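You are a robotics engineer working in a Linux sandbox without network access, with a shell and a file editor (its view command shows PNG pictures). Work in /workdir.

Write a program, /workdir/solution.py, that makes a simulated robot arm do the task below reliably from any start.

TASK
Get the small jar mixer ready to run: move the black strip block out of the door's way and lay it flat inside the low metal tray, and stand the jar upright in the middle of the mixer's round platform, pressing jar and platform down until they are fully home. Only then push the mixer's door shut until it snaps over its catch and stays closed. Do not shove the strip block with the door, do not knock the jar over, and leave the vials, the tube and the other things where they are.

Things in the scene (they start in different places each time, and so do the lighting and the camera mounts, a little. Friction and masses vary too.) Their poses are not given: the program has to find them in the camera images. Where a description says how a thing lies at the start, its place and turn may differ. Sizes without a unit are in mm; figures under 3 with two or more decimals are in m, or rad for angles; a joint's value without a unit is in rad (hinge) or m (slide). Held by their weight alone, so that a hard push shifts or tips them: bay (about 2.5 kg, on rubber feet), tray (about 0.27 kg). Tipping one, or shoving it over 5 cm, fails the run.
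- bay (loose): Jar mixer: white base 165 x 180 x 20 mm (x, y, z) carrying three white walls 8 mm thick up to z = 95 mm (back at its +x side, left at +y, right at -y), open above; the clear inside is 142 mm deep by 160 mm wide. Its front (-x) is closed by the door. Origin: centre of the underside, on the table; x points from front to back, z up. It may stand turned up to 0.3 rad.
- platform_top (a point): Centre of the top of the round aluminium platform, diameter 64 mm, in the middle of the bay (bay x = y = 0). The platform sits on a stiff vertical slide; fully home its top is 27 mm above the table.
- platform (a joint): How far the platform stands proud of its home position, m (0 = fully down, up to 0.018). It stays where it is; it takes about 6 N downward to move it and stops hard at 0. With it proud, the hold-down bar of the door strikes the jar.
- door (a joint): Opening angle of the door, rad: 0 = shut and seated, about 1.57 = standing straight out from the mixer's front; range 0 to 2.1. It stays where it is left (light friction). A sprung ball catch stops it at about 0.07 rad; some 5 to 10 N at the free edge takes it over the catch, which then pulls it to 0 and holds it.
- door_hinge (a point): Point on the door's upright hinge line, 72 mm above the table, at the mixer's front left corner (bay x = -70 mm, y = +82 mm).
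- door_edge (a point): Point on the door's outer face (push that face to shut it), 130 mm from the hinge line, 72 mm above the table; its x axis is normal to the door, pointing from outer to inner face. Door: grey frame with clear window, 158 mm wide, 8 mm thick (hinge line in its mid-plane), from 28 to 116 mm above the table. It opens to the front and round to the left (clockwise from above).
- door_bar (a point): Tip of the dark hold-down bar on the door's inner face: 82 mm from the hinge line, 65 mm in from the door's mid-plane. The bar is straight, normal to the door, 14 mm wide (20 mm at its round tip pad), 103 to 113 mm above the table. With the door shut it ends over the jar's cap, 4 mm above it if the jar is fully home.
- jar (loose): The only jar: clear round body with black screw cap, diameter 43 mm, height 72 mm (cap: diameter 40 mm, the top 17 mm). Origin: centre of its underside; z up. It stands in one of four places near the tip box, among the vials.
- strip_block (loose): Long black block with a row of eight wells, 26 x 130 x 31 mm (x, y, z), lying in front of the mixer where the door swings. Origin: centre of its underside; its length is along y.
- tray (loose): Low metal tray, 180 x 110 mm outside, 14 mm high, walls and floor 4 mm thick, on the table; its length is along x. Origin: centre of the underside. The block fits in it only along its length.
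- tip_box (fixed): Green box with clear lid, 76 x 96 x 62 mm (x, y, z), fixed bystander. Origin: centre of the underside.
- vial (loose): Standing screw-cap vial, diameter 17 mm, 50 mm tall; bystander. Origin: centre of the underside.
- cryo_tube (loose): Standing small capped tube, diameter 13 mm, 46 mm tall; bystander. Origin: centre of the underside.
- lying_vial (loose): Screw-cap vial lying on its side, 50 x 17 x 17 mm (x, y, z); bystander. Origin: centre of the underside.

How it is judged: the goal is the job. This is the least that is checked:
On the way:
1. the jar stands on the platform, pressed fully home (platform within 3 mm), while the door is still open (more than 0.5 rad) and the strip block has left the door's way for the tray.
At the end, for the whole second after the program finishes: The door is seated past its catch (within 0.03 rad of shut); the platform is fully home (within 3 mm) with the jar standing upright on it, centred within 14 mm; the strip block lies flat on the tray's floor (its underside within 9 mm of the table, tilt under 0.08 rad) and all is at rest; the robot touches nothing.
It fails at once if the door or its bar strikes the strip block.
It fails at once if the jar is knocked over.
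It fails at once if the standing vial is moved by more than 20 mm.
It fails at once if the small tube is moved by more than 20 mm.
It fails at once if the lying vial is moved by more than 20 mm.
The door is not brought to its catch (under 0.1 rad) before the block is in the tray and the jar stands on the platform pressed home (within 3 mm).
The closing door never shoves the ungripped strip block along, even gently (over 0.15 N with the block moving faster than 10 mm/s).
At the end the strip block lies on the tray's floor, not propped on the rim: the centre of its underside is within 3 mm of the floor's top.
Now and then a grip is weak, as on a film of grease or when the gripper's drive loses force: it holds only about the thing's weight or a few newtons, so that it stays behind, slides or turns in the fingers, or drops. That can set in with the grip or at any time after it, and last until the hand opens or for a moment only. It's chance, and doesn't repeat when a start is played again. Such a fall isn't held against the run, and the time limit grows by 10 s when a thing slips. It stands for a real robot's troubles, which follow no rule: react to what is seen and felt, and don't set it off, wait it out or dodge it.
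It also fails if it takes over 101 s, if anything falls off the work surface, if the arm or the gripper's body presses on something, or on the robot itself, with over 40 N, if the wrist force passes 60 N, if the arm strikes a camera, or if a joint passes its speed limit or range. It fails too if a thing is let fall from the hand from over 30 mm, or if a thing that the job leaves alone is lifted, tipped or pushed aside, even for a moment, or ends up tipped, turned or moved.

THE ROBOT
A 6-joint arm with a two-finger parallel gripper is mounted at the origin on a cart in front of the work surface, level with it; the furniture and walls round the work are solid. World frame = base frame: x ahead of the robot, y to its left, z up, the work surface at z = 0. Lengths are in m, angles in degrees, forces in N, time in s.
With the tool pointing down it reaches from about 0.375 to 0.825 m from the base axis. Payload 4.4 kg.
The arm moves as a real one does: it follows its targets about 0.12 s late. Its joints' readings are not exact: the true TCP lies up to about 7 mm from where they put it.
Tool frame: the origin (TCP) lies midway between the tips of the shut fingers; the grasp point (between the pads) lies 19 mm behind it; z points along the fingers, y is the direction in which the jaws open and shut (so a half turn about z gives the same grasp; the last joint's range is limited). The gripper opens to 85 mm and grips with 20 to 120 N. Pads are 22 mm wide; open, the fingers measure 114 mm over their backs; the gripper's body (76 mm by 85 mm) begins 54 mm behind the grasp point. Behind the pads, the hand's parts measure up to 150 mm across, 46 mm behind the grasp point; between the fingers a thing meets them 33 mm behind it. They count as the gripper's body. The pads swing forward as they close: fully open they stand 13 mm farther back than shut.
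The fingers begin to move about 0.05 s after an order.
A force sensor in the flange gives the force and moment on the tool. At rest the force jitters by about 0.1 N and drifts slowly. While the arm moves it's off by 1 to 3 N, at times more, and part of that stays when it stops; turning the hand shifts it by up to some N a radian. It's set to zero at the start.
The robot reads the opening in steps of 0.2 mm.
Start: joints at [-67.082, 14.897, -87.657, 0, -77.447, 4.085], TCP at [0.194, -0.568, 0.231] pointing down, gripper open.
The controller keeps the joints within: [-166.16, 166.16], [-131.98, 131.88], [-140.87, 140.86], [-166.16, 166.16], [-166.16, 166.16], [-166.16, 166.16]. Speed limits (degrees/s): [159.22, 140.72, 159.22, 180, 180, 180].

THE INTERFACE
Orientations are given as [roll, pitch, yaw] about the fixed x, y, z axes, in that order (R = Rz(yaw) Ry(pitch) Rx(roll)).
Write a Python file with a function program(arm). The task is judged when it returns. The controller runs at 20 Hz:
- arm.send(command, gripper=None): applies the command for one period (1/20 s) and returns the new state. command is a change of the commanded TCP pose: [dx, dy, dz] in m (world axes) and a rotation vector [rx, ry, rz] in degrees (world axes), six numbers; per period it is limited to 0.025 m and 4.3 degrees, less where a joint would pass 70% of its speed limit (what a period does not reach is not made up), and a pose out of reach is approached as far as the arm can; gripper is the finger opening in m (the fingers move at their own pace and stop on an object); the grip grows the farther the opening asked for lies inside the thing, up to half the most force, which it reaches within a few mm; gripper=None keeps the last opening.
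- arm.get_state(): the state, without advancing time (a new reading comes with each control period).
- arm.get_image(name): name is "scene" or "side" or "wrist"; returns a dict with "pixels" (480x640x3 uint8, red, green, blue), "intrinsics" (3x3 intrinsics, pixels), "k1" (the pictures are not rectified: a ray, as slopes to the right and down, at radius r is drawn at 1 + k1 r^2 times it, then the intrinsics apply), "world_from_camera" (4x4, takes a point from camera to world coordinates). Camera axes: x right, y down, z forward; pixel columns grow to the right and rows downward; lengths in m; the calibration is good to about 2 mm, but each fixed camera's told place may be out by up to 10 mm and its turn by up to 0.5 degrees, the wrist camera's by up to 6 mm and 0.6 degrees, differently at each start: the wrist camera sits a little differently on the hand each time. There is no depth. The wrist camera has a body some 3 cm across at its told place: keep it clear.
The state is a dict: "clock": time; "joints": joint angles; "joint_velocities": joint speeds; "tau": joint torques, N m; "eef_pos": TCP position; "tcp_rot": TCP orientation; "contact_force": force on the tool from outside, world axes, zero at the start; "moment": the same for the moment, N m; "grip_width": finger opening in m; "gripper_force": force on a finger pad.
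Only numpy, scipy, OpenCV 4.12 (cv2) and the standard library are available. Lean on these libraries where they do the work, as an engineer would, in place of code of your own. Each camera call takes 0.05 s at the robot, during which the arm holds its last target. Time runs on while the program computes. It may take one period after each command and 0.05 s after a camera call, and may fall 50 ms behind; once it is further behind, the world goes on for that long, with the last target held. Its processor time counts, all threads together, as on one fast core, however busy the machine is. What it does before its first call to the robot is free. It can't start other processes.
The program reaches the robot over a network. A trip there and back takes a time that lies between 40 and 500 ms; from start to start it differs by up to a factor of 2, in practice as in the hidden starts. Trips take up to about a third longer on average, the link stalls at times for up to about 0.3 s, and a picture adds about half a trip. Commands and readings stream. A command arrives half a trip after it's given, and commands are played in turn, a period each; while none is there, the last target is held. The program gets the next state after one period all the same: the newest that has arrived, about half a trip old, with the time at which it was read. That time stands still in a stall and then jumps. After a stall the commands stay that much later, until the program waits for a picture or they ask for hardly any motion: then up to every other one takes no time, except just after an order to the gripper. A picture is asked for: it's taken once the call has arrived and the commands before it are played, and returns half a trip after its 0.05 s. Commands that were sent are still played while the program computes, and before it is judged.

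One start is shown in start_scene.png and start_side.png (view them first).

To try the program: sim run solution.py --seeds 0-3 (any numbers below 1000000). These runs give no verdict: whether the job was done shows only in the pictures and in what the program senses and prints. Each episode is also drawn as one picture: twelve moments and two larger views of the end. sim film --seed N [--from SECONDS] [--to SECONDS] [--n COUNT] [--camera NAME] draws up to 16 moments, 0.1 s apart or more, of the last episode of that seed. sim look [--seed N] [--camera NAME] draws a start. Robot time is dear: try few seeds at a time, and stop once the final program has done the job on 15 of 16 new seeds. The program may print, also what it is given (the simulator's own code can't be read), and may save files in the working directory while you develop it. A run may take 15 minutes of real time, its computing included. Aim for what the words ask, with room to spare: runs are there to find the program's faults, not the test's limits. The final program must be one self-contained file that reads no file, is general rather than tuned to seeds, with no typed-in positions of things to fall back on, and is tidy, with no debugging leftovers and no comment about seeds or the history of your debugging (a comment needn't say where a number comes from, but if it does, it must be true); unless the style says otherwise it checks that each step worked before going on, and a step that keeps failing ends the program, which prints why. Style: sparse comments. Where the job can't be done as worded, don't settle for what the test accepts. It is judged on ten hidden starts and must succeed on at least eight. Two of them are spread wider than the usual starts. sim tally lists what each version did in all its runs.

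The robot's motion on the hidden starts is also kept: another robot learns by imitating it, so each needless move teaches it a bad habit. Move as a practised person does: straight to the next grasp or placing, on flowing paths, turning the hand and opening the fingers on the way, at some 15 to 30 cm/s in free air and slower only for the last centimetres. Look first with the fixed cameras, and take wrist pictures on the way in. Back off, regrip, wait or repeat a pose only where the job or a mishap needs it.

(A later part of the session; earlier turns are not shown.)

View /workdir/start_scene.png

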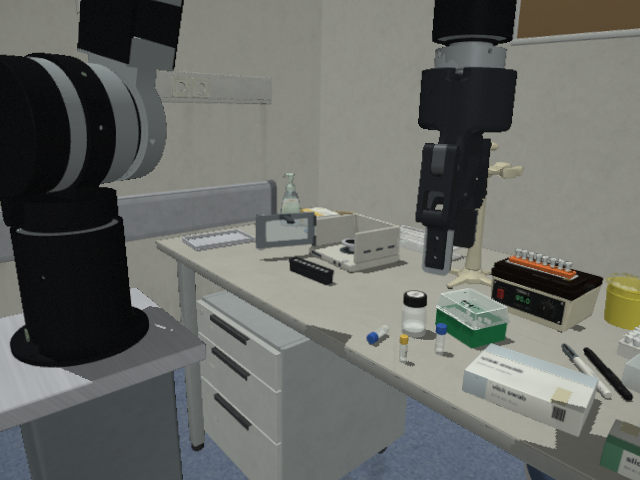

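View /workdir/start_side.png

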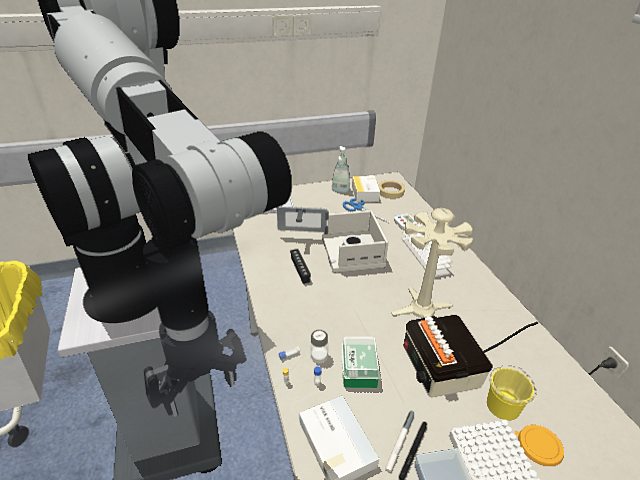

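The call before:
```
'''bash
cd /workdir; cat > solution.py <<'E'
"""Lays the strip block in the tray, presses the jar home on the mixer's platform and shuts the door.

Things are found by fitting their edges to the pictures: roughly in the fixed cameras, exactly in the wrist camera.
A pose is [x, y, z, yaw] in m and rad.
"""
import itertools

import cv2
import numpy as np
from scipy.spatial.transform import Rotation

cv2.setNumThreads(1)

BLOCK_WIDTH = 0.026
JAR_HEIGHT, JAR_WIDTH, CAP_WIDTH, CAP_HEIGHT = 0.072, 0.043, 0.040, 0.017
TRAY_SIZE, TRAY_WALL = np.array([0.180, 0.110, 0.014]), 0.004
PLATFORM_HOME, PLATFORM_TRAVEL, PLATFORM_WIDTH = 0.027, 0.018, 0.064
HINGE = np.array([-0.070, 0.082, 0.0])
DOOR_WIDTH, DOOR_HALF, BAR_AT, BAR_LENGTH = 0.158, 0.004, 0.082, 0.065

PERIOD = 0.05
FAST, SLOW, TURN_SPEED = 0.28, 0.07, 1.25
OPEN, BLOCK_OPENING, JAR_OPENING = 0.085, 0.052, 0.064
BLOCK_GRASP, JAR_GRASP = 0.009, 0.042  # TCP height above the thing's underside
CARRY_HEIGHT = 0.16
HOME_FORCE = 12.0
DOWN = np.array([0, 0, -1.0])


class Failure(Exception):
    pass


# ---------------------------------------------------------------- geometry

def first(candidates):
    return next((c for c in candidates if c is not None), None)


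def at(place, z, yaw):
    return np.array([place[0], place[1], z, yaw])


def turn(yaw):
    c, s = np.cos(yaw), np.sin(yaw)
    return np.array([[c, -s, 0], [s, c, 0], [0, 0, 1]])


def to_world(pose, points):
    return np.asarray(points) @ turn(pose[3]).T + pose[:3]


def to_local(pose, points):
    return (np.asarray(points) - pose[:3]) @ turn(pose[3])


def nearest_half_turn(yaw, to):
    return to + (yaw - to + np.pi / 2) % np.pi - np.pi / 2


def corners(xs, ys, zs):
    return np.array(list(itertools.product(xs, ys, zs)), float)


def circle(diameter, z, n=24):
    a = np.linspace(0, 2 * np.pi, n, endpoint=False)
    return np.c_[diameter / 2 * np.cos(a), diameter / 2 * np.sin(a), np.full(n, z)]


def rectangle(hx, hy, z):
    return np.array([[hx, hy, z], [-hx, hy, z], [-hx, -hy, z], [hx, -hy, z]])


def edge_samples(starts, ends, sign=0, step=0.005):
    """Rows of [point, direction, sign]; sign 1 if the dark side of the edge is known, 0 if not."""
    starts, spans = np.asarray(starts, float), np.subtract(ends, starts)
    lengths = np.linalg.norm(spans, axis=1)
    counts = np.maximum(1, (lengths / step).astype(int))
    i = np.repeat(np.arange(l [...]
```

View /workdir/a.png

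View /workdir/b.png

```text
100 True jar [ 0.43  -0.309] bay 0.99 [ 0.66   0.03  -0.276] blk [-0.169 -0.05 ] door 0.71 1.94 tray [ 0.5   0.22 -0.  ] gap -0.019
101 True jar [ 0.457 -0.281] bay 1.00 [ 0.663 -0.049  0.044] blk [-0.164 -0.076] door 0.66 1.53 tray [ 0.508  0.281 -0.15 ] gap 0.182
102 True jar [ 0.371 -0.368] bay 0.99 [ 0.603  0.093 -0.094] blk [-0.159 -0.058] door 0.44 0.51 tray [ 0.513  0.328 -0.   ] gap 0.079
103 True jar [ 0.425 -0.173] bay 0.99 [0.624 0.122 0.195] blk [-0.171 -0.064] door 0.72 1.82 tray [ 0.499  0.557 -0.   ] gap 0.292
104 True jar [ 0.353 -0.367] bay 1.00 [ 0.627  0.079 -0.226] blk [-0.166 -0.075] door 0.74 1.62 tray [ 0.542  0.554 -0.   ] gap 0.281
105 True jar [ 0.447 -0.366] bay 1.00 [0.625 0.105 0.017] blk [-0.158 -0.06 ] door 0.48 1.52 tray [ 0.36   0.505 -0.   ] gap 0.258
106 True jar [ 0.43  -0.278] bay 0.88 [ 0.634 -0.016 -0.03 ] blk [-0.172 -0.079] door 0.73 1.88 tray [0.544 0.354 0.15 ] gap 0.189
107 True jar [ 0.45  -0.306] bay 1.00 [0.692 0.028 0.131] blk [-0.169 -0.056] door 0.86 1.64 tray [ 0.482  0.278 -0.15 ] gap 0.111
108 True jar [ 0.528 -0.372] bay 0.99 [ 0.683 -0.063 -0.102] blk [-0.166 -0.051] door 0.92 1.62 tray [ 0.513  0.257 -0.15 ] gap 0.140
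109 True jar [ 0.455 -0.19 ] bay 1.00 [ 0.677  0.112 -0.111] blk [-0.176 -0.07 ] door 0.51 1.77 tray [ 0.737  0.437 -0.   ] gap 0.176
110 True jar [ 0.435 -0.336] bay 0.93 [ 0.697 -0.057 -0.003] blk [-0.174 -0.063] door 0.80 1.53 tray [0.557 0.213 0.15 ] gap 0.117
111 True jar [ 0.391 -0.235] bay 0.92 [0.698 0.034 0.089] blk [-0.165 -0.056] door 0.90 1.79 tray [0.508 0.284 0.45 ] gap 0.087
112 True jar [ 0.467 -0.388] bay 0.90 [ 0.713  0.015 -0.296] blk [-0.164 -0.072] door 0.92 1.53 tray [0.518 0.305 0.3  ] gap 0.077
113 True jar [ 0.419 -0.322] bay 1.00 [0.626 0.018 0.061] blk [-0.166 -0.077] door 0.87 1.66 tray [ 0.546  0.293 -0.15 ] gap 0.123
114 True jar [ 0.435 -0.389] bay 1.00 [0.661 0.095 0.114] blk [-0.169 -0.069] door 0.70 1.67 tray [ 0.506  0.31  -0.   ] gap 0.070
115 True jar [ 0.484 -0.192] bay 1.00 [0.632 0.145 0.186] blk [-0.167 -0.072] door 0.58 1.46 tray [ 0.507  0.37  -0.15 ] gap 0.089
116 True jar [ 0.467 -0.35 ] bay 0.98 [0.686 0.013 0.264] blk [-0.169 -0.067] door 0.83 1.64 tray [0.471 0.193 0.3  ] gap 0.067
117 True jar [ 0.395 -0.382] bay 0.92 [ 0.607 -0.015 -0.09 ] blk [-0.164 -0.077] door 0.39 1.67 tray [0.452 0.325 0.3  ] gap 0.157
118 True jar [ 0.446 -0.254] bay 1.00 [ 0.639  0.036 -0.174] blk [-0.17  -0.051] door 0.59 1.81 tray [ 0.424  0.241 -0.   ] gap 0.017
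119 True jar [ 0.415 -0.253] bay 1.00 [ 0.612  0.029 -0.206] blk [-0.168 -0.079] door 0.50 1.54 tray [0.437 0.309 0.15 ] gap 0.087
120 True jar [ 0.462 -0.168] bay 0.99 [0.704 0.027 0.088] blk [-0.164 -0.071] door 0.82 1.71 tray [ 0.424  0.352 -0.15 ] gap 0.172
121 True jar [ 0.475 -0.29 ] bay 0.98 [0.635 0.07  0.036] blk [-0.17  -0.073] door 0.76 1.68 tray [0.45  0.295 0.15 ] gap 0.063
122 True jar [ 0.455 -0.373] bay 0.94 [ 0.616 -0.058 -0.179] blk [-0.167 -0.081] door 0.90 1.87 tray [0.536 0.312 0.15 ] gap 0.163
123 True jar [ 0.504 -0.275] bay 0.95 [ 0.715  0.004 -0.194] blk [-0.162 -0.076] door 0.87 1.52 tray [ 0.455  0.349 -0.15 ] gap 0.161
124 True jar [ 0.516 -0.382] bay 1.00 [0.625 0.163 0.145] blk [-0.176 -0.071] door 0.42 0.69 tray [0.7   0.313 0.3  ] gap 0.025
125 True jar [ 0.382 -0.254] bay 1.00 [ 0.642 -0.028 -0.217] blk [-0.161 -0.055] door 0.82 1.50 tray [0.562 0.232 0.15 ] gap 0.084
126 True jar [ 0.467 -0.393] bay 0.93 [0.632 0.141 0.259] blk [-0.16  -0.052] door 0.78 1.56 tray [ 0.532  0.561 -0.15 ] gap 0.277
127 True jar [ 0.457 -0.3  ] bay 1.00 [0.609 0.089 0.233] blk [-0.16  -0.061] door 0.64 1.56 tray [ 0.509  0.314 -0.   ] gap 0.087
128 True jar [ 0.446 -0.249] bay 0.98 [ 0.697  0.088 -0.058] blk [-0.161 -0.06 ] door 0.73 1.43 tray [0.492 0.228 0.15 ] gap 0.023
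129 True jar [ 0.369 -0.252] bay 0.96 [0.632 0.074 0.237] blk [-0.163 -0.078] door 0.73 1.81 tray [0.487 0.379 0.45 ] gap 0.168
130 True jar [ 0.456 -0.287] bay 0.99 [ 0.709 -0.032 -0.07 ] blk [-0.176 -0.07 ] door 0.80 1.74 tray [ 0.434  0.298 -0.15 ] gap 0.141
131 True jar [ 0.418 -0.339] bay 1.00 [ 0.645 -0.009 -0.209] blk [-0.165 -0.059] door 0.81 1.52 tray [ 0.46   0.336 -0.15 ] gap 0.154
132 True jar [ 0.52 -0.3 ] bay 0.86 [ 0.641 -0.019  0.173] blk [-0.166 -0.069] door 0.63 1.76 tray [0.511 0.276 0.45 ] gap 0.152
133 True jar [ 0.444 -0.333] bay 0.89 [ 0.692 -0.013  0.072] blk [-0.161 -0.055] door 0.53 1.62 tray [0.447 0.217 0.15 ] gap 0.085
134 True jar [ 0.52  -0.306] bay 0.99 [ 0.655 -0.058  0.161] blk [-0.165 -0.063] door 0.90 1.63 tray [ 0.42   0.347 -0.15 ] gap 0.275
135 True jar [ 0.463 -0.359] bay 0.92 [0.637 0.051 0.272] blk [-0.16  -0.069] door 0.88 1.56 tray [0.542 0.306 0.3  ] gap 0.119
136 True jar [ 0.482 -0.367] bay 0.99 [ 0.64   0.068 -0.081] blk [-0.161 -0.077] door 0.56 1.66 tray [ 0.515  0.483 -0.   ] gap 0.238
137 True jar [ 0.388 -0.278] bay 0.98 [0.681 0.002 0.05 ] blk [-0.164 -0.068] door 0.78 1.64 tray [0.516 0.232 0.15 ] gap 0.076
138 True jar [ 0.423 -0.348] bay 1.00 [0.643 0.096 0.249] blk [-0.164 -0.079] door 0.64 1.74 tray [ 0.488  0.291 -0.   ] gap 0.064
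139 True jar [ 0.419 -0.293] bay 0.98 [ 0.632 -0.066 -0.258] blk [-0.162 -0.072] door 0.77 1.89 tray [0.492 0.294 0.3  ] gap 0.110
140 True jar [ 0.457 -0.285] bay 0.93 [ 0.668  0.087 -0.169] blk [-0.166 -0.076] door 0.61 1.72 tray [0.588 0.587 0.15 ] gap 0.305
141 True jar [ 0.494 -0.272] bay 0.93 [ 0.704  0.093 -0.192] blk [-0.173 -0.088] door 0.77 1.60 tray [0.489 0.358 0.3  ] gap 0.064
142 True jar [ 0.527 -0.283] bay 1.00 [0.687 0.026 0.266] blk [-0.173 -0.078] door 0.93 1.81 tray [0.547 0.291 0.15 ] gap 0.132
143 True jar [ 0.484 -0.175] bay 0.99 [0.624 0.042 0.077] blk [-0.169 -0.08 ] door 0.68 1.73 tray [0.529 0.542 0.15 ] gap 0.346
144 True jar [ 0.446 -0.359] bay 0.96 [ 0.655 -0.01  -0.24 ] blk [-0.165 -0.056] door 0.85 1.68 tray [0.555 0.405 0.45 ] gap 0.216
145 True jar [ 0.481 -0.268] bay 1.00 [ 0.616  0.062 -0.176] blk [-0.175 -0.06 ] door 0.48 1.58 tray [0.511 0.522 0.15 ] gap 0.276
146 True jar [ 0.52  -0.377] bay 0.96 [ 0.682  0.02  -0.102] blk [-0.176 -0.064] door 0.75 1.79 tray [0.497 0.255 0.15 ] gap 0.027
147 True jar [ 0.455 -0.231] bay 0.99 [0.641 0.02  0.023] blk [-0.176 -0.063] door 0.75 1.81 tray [ 0.586  0.28  -0.45 ] gap 0.104
148 True jar [0.694 0.021] bay 0.99 [0.703 0.042 0.099] blk [-0.162 -0.08 ] door 0.57 1.47 tray [0.563 0.237 0.15 ] gap 0.057
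149 True jar [ 0.459 -0.335] bay 0.99 [ 0.634 -0.063  0.132] blk [-0.164 -0.05 ] door 0.61 1.56 tray [0.549 0.297 0.3  ] gap 0.213
150 True jar [ 0.39 -0.27] bay 0.95 [ 0.684 -0.018 -0.104] blk [-0.164 -0.077] door 0.82 1.82 tray [0.554 0.262 0.3  ] gap 0.085
151 True jar [ 0.439 -0.244] bay 0.88 [0.637 0.107 0.112] blk [-0.179 -0.056] door 0.60 1.68 tray [ 0.497  0.397 -0.   ] gap 0.145
152 True jar [ 0.383 -0.37 ] bay 1.00 [ 0.657 -0.008  0.015] blk [-0.162 -0.072] door 0.88 1.71 tray [0.567 0.272 0.15 ] gap 0.120
153 True jar [ 0.473 -0.376] bay 0.95 [0.639 0.018 0.209] blk [-0.167 -0.066] door 0.74 1.60 tray [0.479 0.203 0.3  ] gap 0.057
154 True jar [ 0.474 -0.324] bay 0.79 [ 0.705  0.051 -0.18 ] blk [-0.173 -0.058] door 0.77 1.89 tray [ 0.435  0.416 -0.15 ] gap 0.143
155 True jar None bay 1.00 [0.685 0.079 0.082] blk [-0.174 -0.061] door 0.80 1.56 tray [0.57  0.319 0.15 ] gap 0.094
156 True jar [ 0.447 -0.316] bay 0.86 [ 0.59  -0.    -0.252] blk [-0.166 -0.064] door 0.63 1.62 tray [0.465 0.3   0.3  ] gap 0.099
157 True jar [ 0.409 -0.193] bay 0.93 [ 0.657 -0.009 -0.186] blk [-0.178 -0.062] door 0.89 1.62 tray [0.497 0.321 0.3  ] gap 0.132
158 True jar [ 0.515 -0.4  ] bay 0.99 [0.704 0.005 0.049] blk [-0.172 -0.054] door 0.81 1.83 tray [0.519 0.24  0.15 ] gap 0.056
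159 True jar [ 0.416 -0.308] bay 0.97 [ 0.607 -0.021 -0.134] blk [-0.161 -0.056] door 0.77 1.88 tray [0.487 0.314 0.15 ] gap 0.123
160 True jar [ 0.4   -0.295] bay 1.00 [ 0.678 -0.004  0.078] blk [-0.172 -0.089] door 0.66 1.75 tray [ 0.468  0.356 -0.15 ] gap 0.196
161 True jar [ 0.374 -0.293] bay 0.94 [ 0.643 -0.072 -0.183] blk [-0.157 -0.081] door 0.50 1.64 tray [0.478 0.358 0.15 ] gap 0.226
162 True jar [ 0.366 -0.248] bay 0.89 [0.63  0.076 0.178] blk [-0.173 -0.086] door 0.54 1.43 tray [0.445 0.226 0.3  ] gap 0.037
163 True jar [ 0.547 -0.27 ] bay 0.94 [0.681 0.094 0.182] blk [-0.173 -0.085] door 0.56 1.52 tray [ 0.576  0.339 -0.   ] gap 0.105
164 True jar [ 0.422 -0.287] bay 0.94 [ 0.685  0.096 -0.206] blk [-0.172 -0.08 ] door 0.77 1.65 tray [0.535 0.421 0.45 ] gap 0.126
165 True jar [ 0.386 -0.269] bay 0.97 [0.687 0.067 0.226] blk [-0.169 -0.054] door 0.79 1.80 tray [0.477 0.237 0.15 ] gap 0.031
166 True jar [ 0.459 -0.393] bay 0.99 [ 0.673 -0.019 -0.165] blk [-0.171 -0.083] door 0.81 1.87 tray [0.558 0.271 0.15 ] gap 0.079
167 True jar [ 0.407 -0.251] bay 0.92 [ 0.716  0.003 -0.21 ] blk [-0.174 -0.063] door 0.77 1.80 tray [ 0.506  0.313 -0.15 ] gap 0.076
168 True jar [ 0.366 -0.422] bay 0.96 [0.685 0.012 0.174] blk [-0.176 -0.075] door 0.65 1.74 tray [ 0.545  0.357 -0.15 ] gap 0.202
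169 True jar [ 0.407 -0.311] bay 1.00 [ 0.672 -0.055  0.116] blk [-0.162 -0.061] door 0.91 1.55 tray [ 0.482  0.38  -0.15 ] gap 0.298
170 True jar [ 0.478 -0.36 ] bay 1.00 [0.701 0.084 0.253] blk [-0.17  -0.083] door 0.90 1.53 tray [ 0.471  0.289 -0.15 ] gap 0.104
171 True jar [ 0.399 -0.296] bay 0.99 [ 0.632  0.113 -0.147] blk [-0.169 -0.061] door 0.59 1.86 tray [ 0.467  0.493 -0.   ] gap 0.152
172 True jar [ 0.458 -0.41 ] bay 0.98 [ 0.662  0.055 -0.115] blk [-0.17  -0.068] door 0.82 1.66 tray [0.447 0.265 0.3  ] gap 0.029
173 True jar [ 0.46  -0.327] bay 0.99 [ 0.615  0.044 -0.014] blk [-0.163 -0.076] door 0.51 1.41 tray [0.52  0.484 0.15 ] gap 0.285
174 True jar [ 0.456 -0.373] bay 0.94 [ 0.634  0.133 -0.054] blk [-0.163 -0.064] door 0.69 1.45 tray [0.419 0.298 0.15 ] gap 0.027
175 True jar [ 0.544 -0.371] bay 0.99 [ 0.64   0.056 -0.279] blk [-0.166 -0.068] door 0.65 1.50 tray [0.505 0.306 0.3  ] gap 0.057
176 True jar [ 0.469 -0.311] bay 1.00 [0.62  0.068 0.213] blk [-0.162 -0.079] door 0.79 1.78 tray [0.5   0.353 0.15 ] gap 0.146
177 True jar [ 0.529 -0.371] bay 0.90 [0.655 0.114 0.002] blk [-0.165 -0.069] door 0.54 1.80 tray [0.485 0.369 0.45 ] gap 0.076
178 True jar [ 0.491 -0.436] bay 1.00 [ 0.645 -0.017  0.146] blk [-0.158 -0.06 ] door 0.71 1.50 tray [0.5   0.278 0.3  ] gap 0.159
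179 True jar [ 0.458 -0.308] bay 0.93 [ 0.686  0.009 -0.222] blk [-0.174 -0.055] door 0.56 1.63 tray [0.526 0.324 0.15 ] gap 0.106
```

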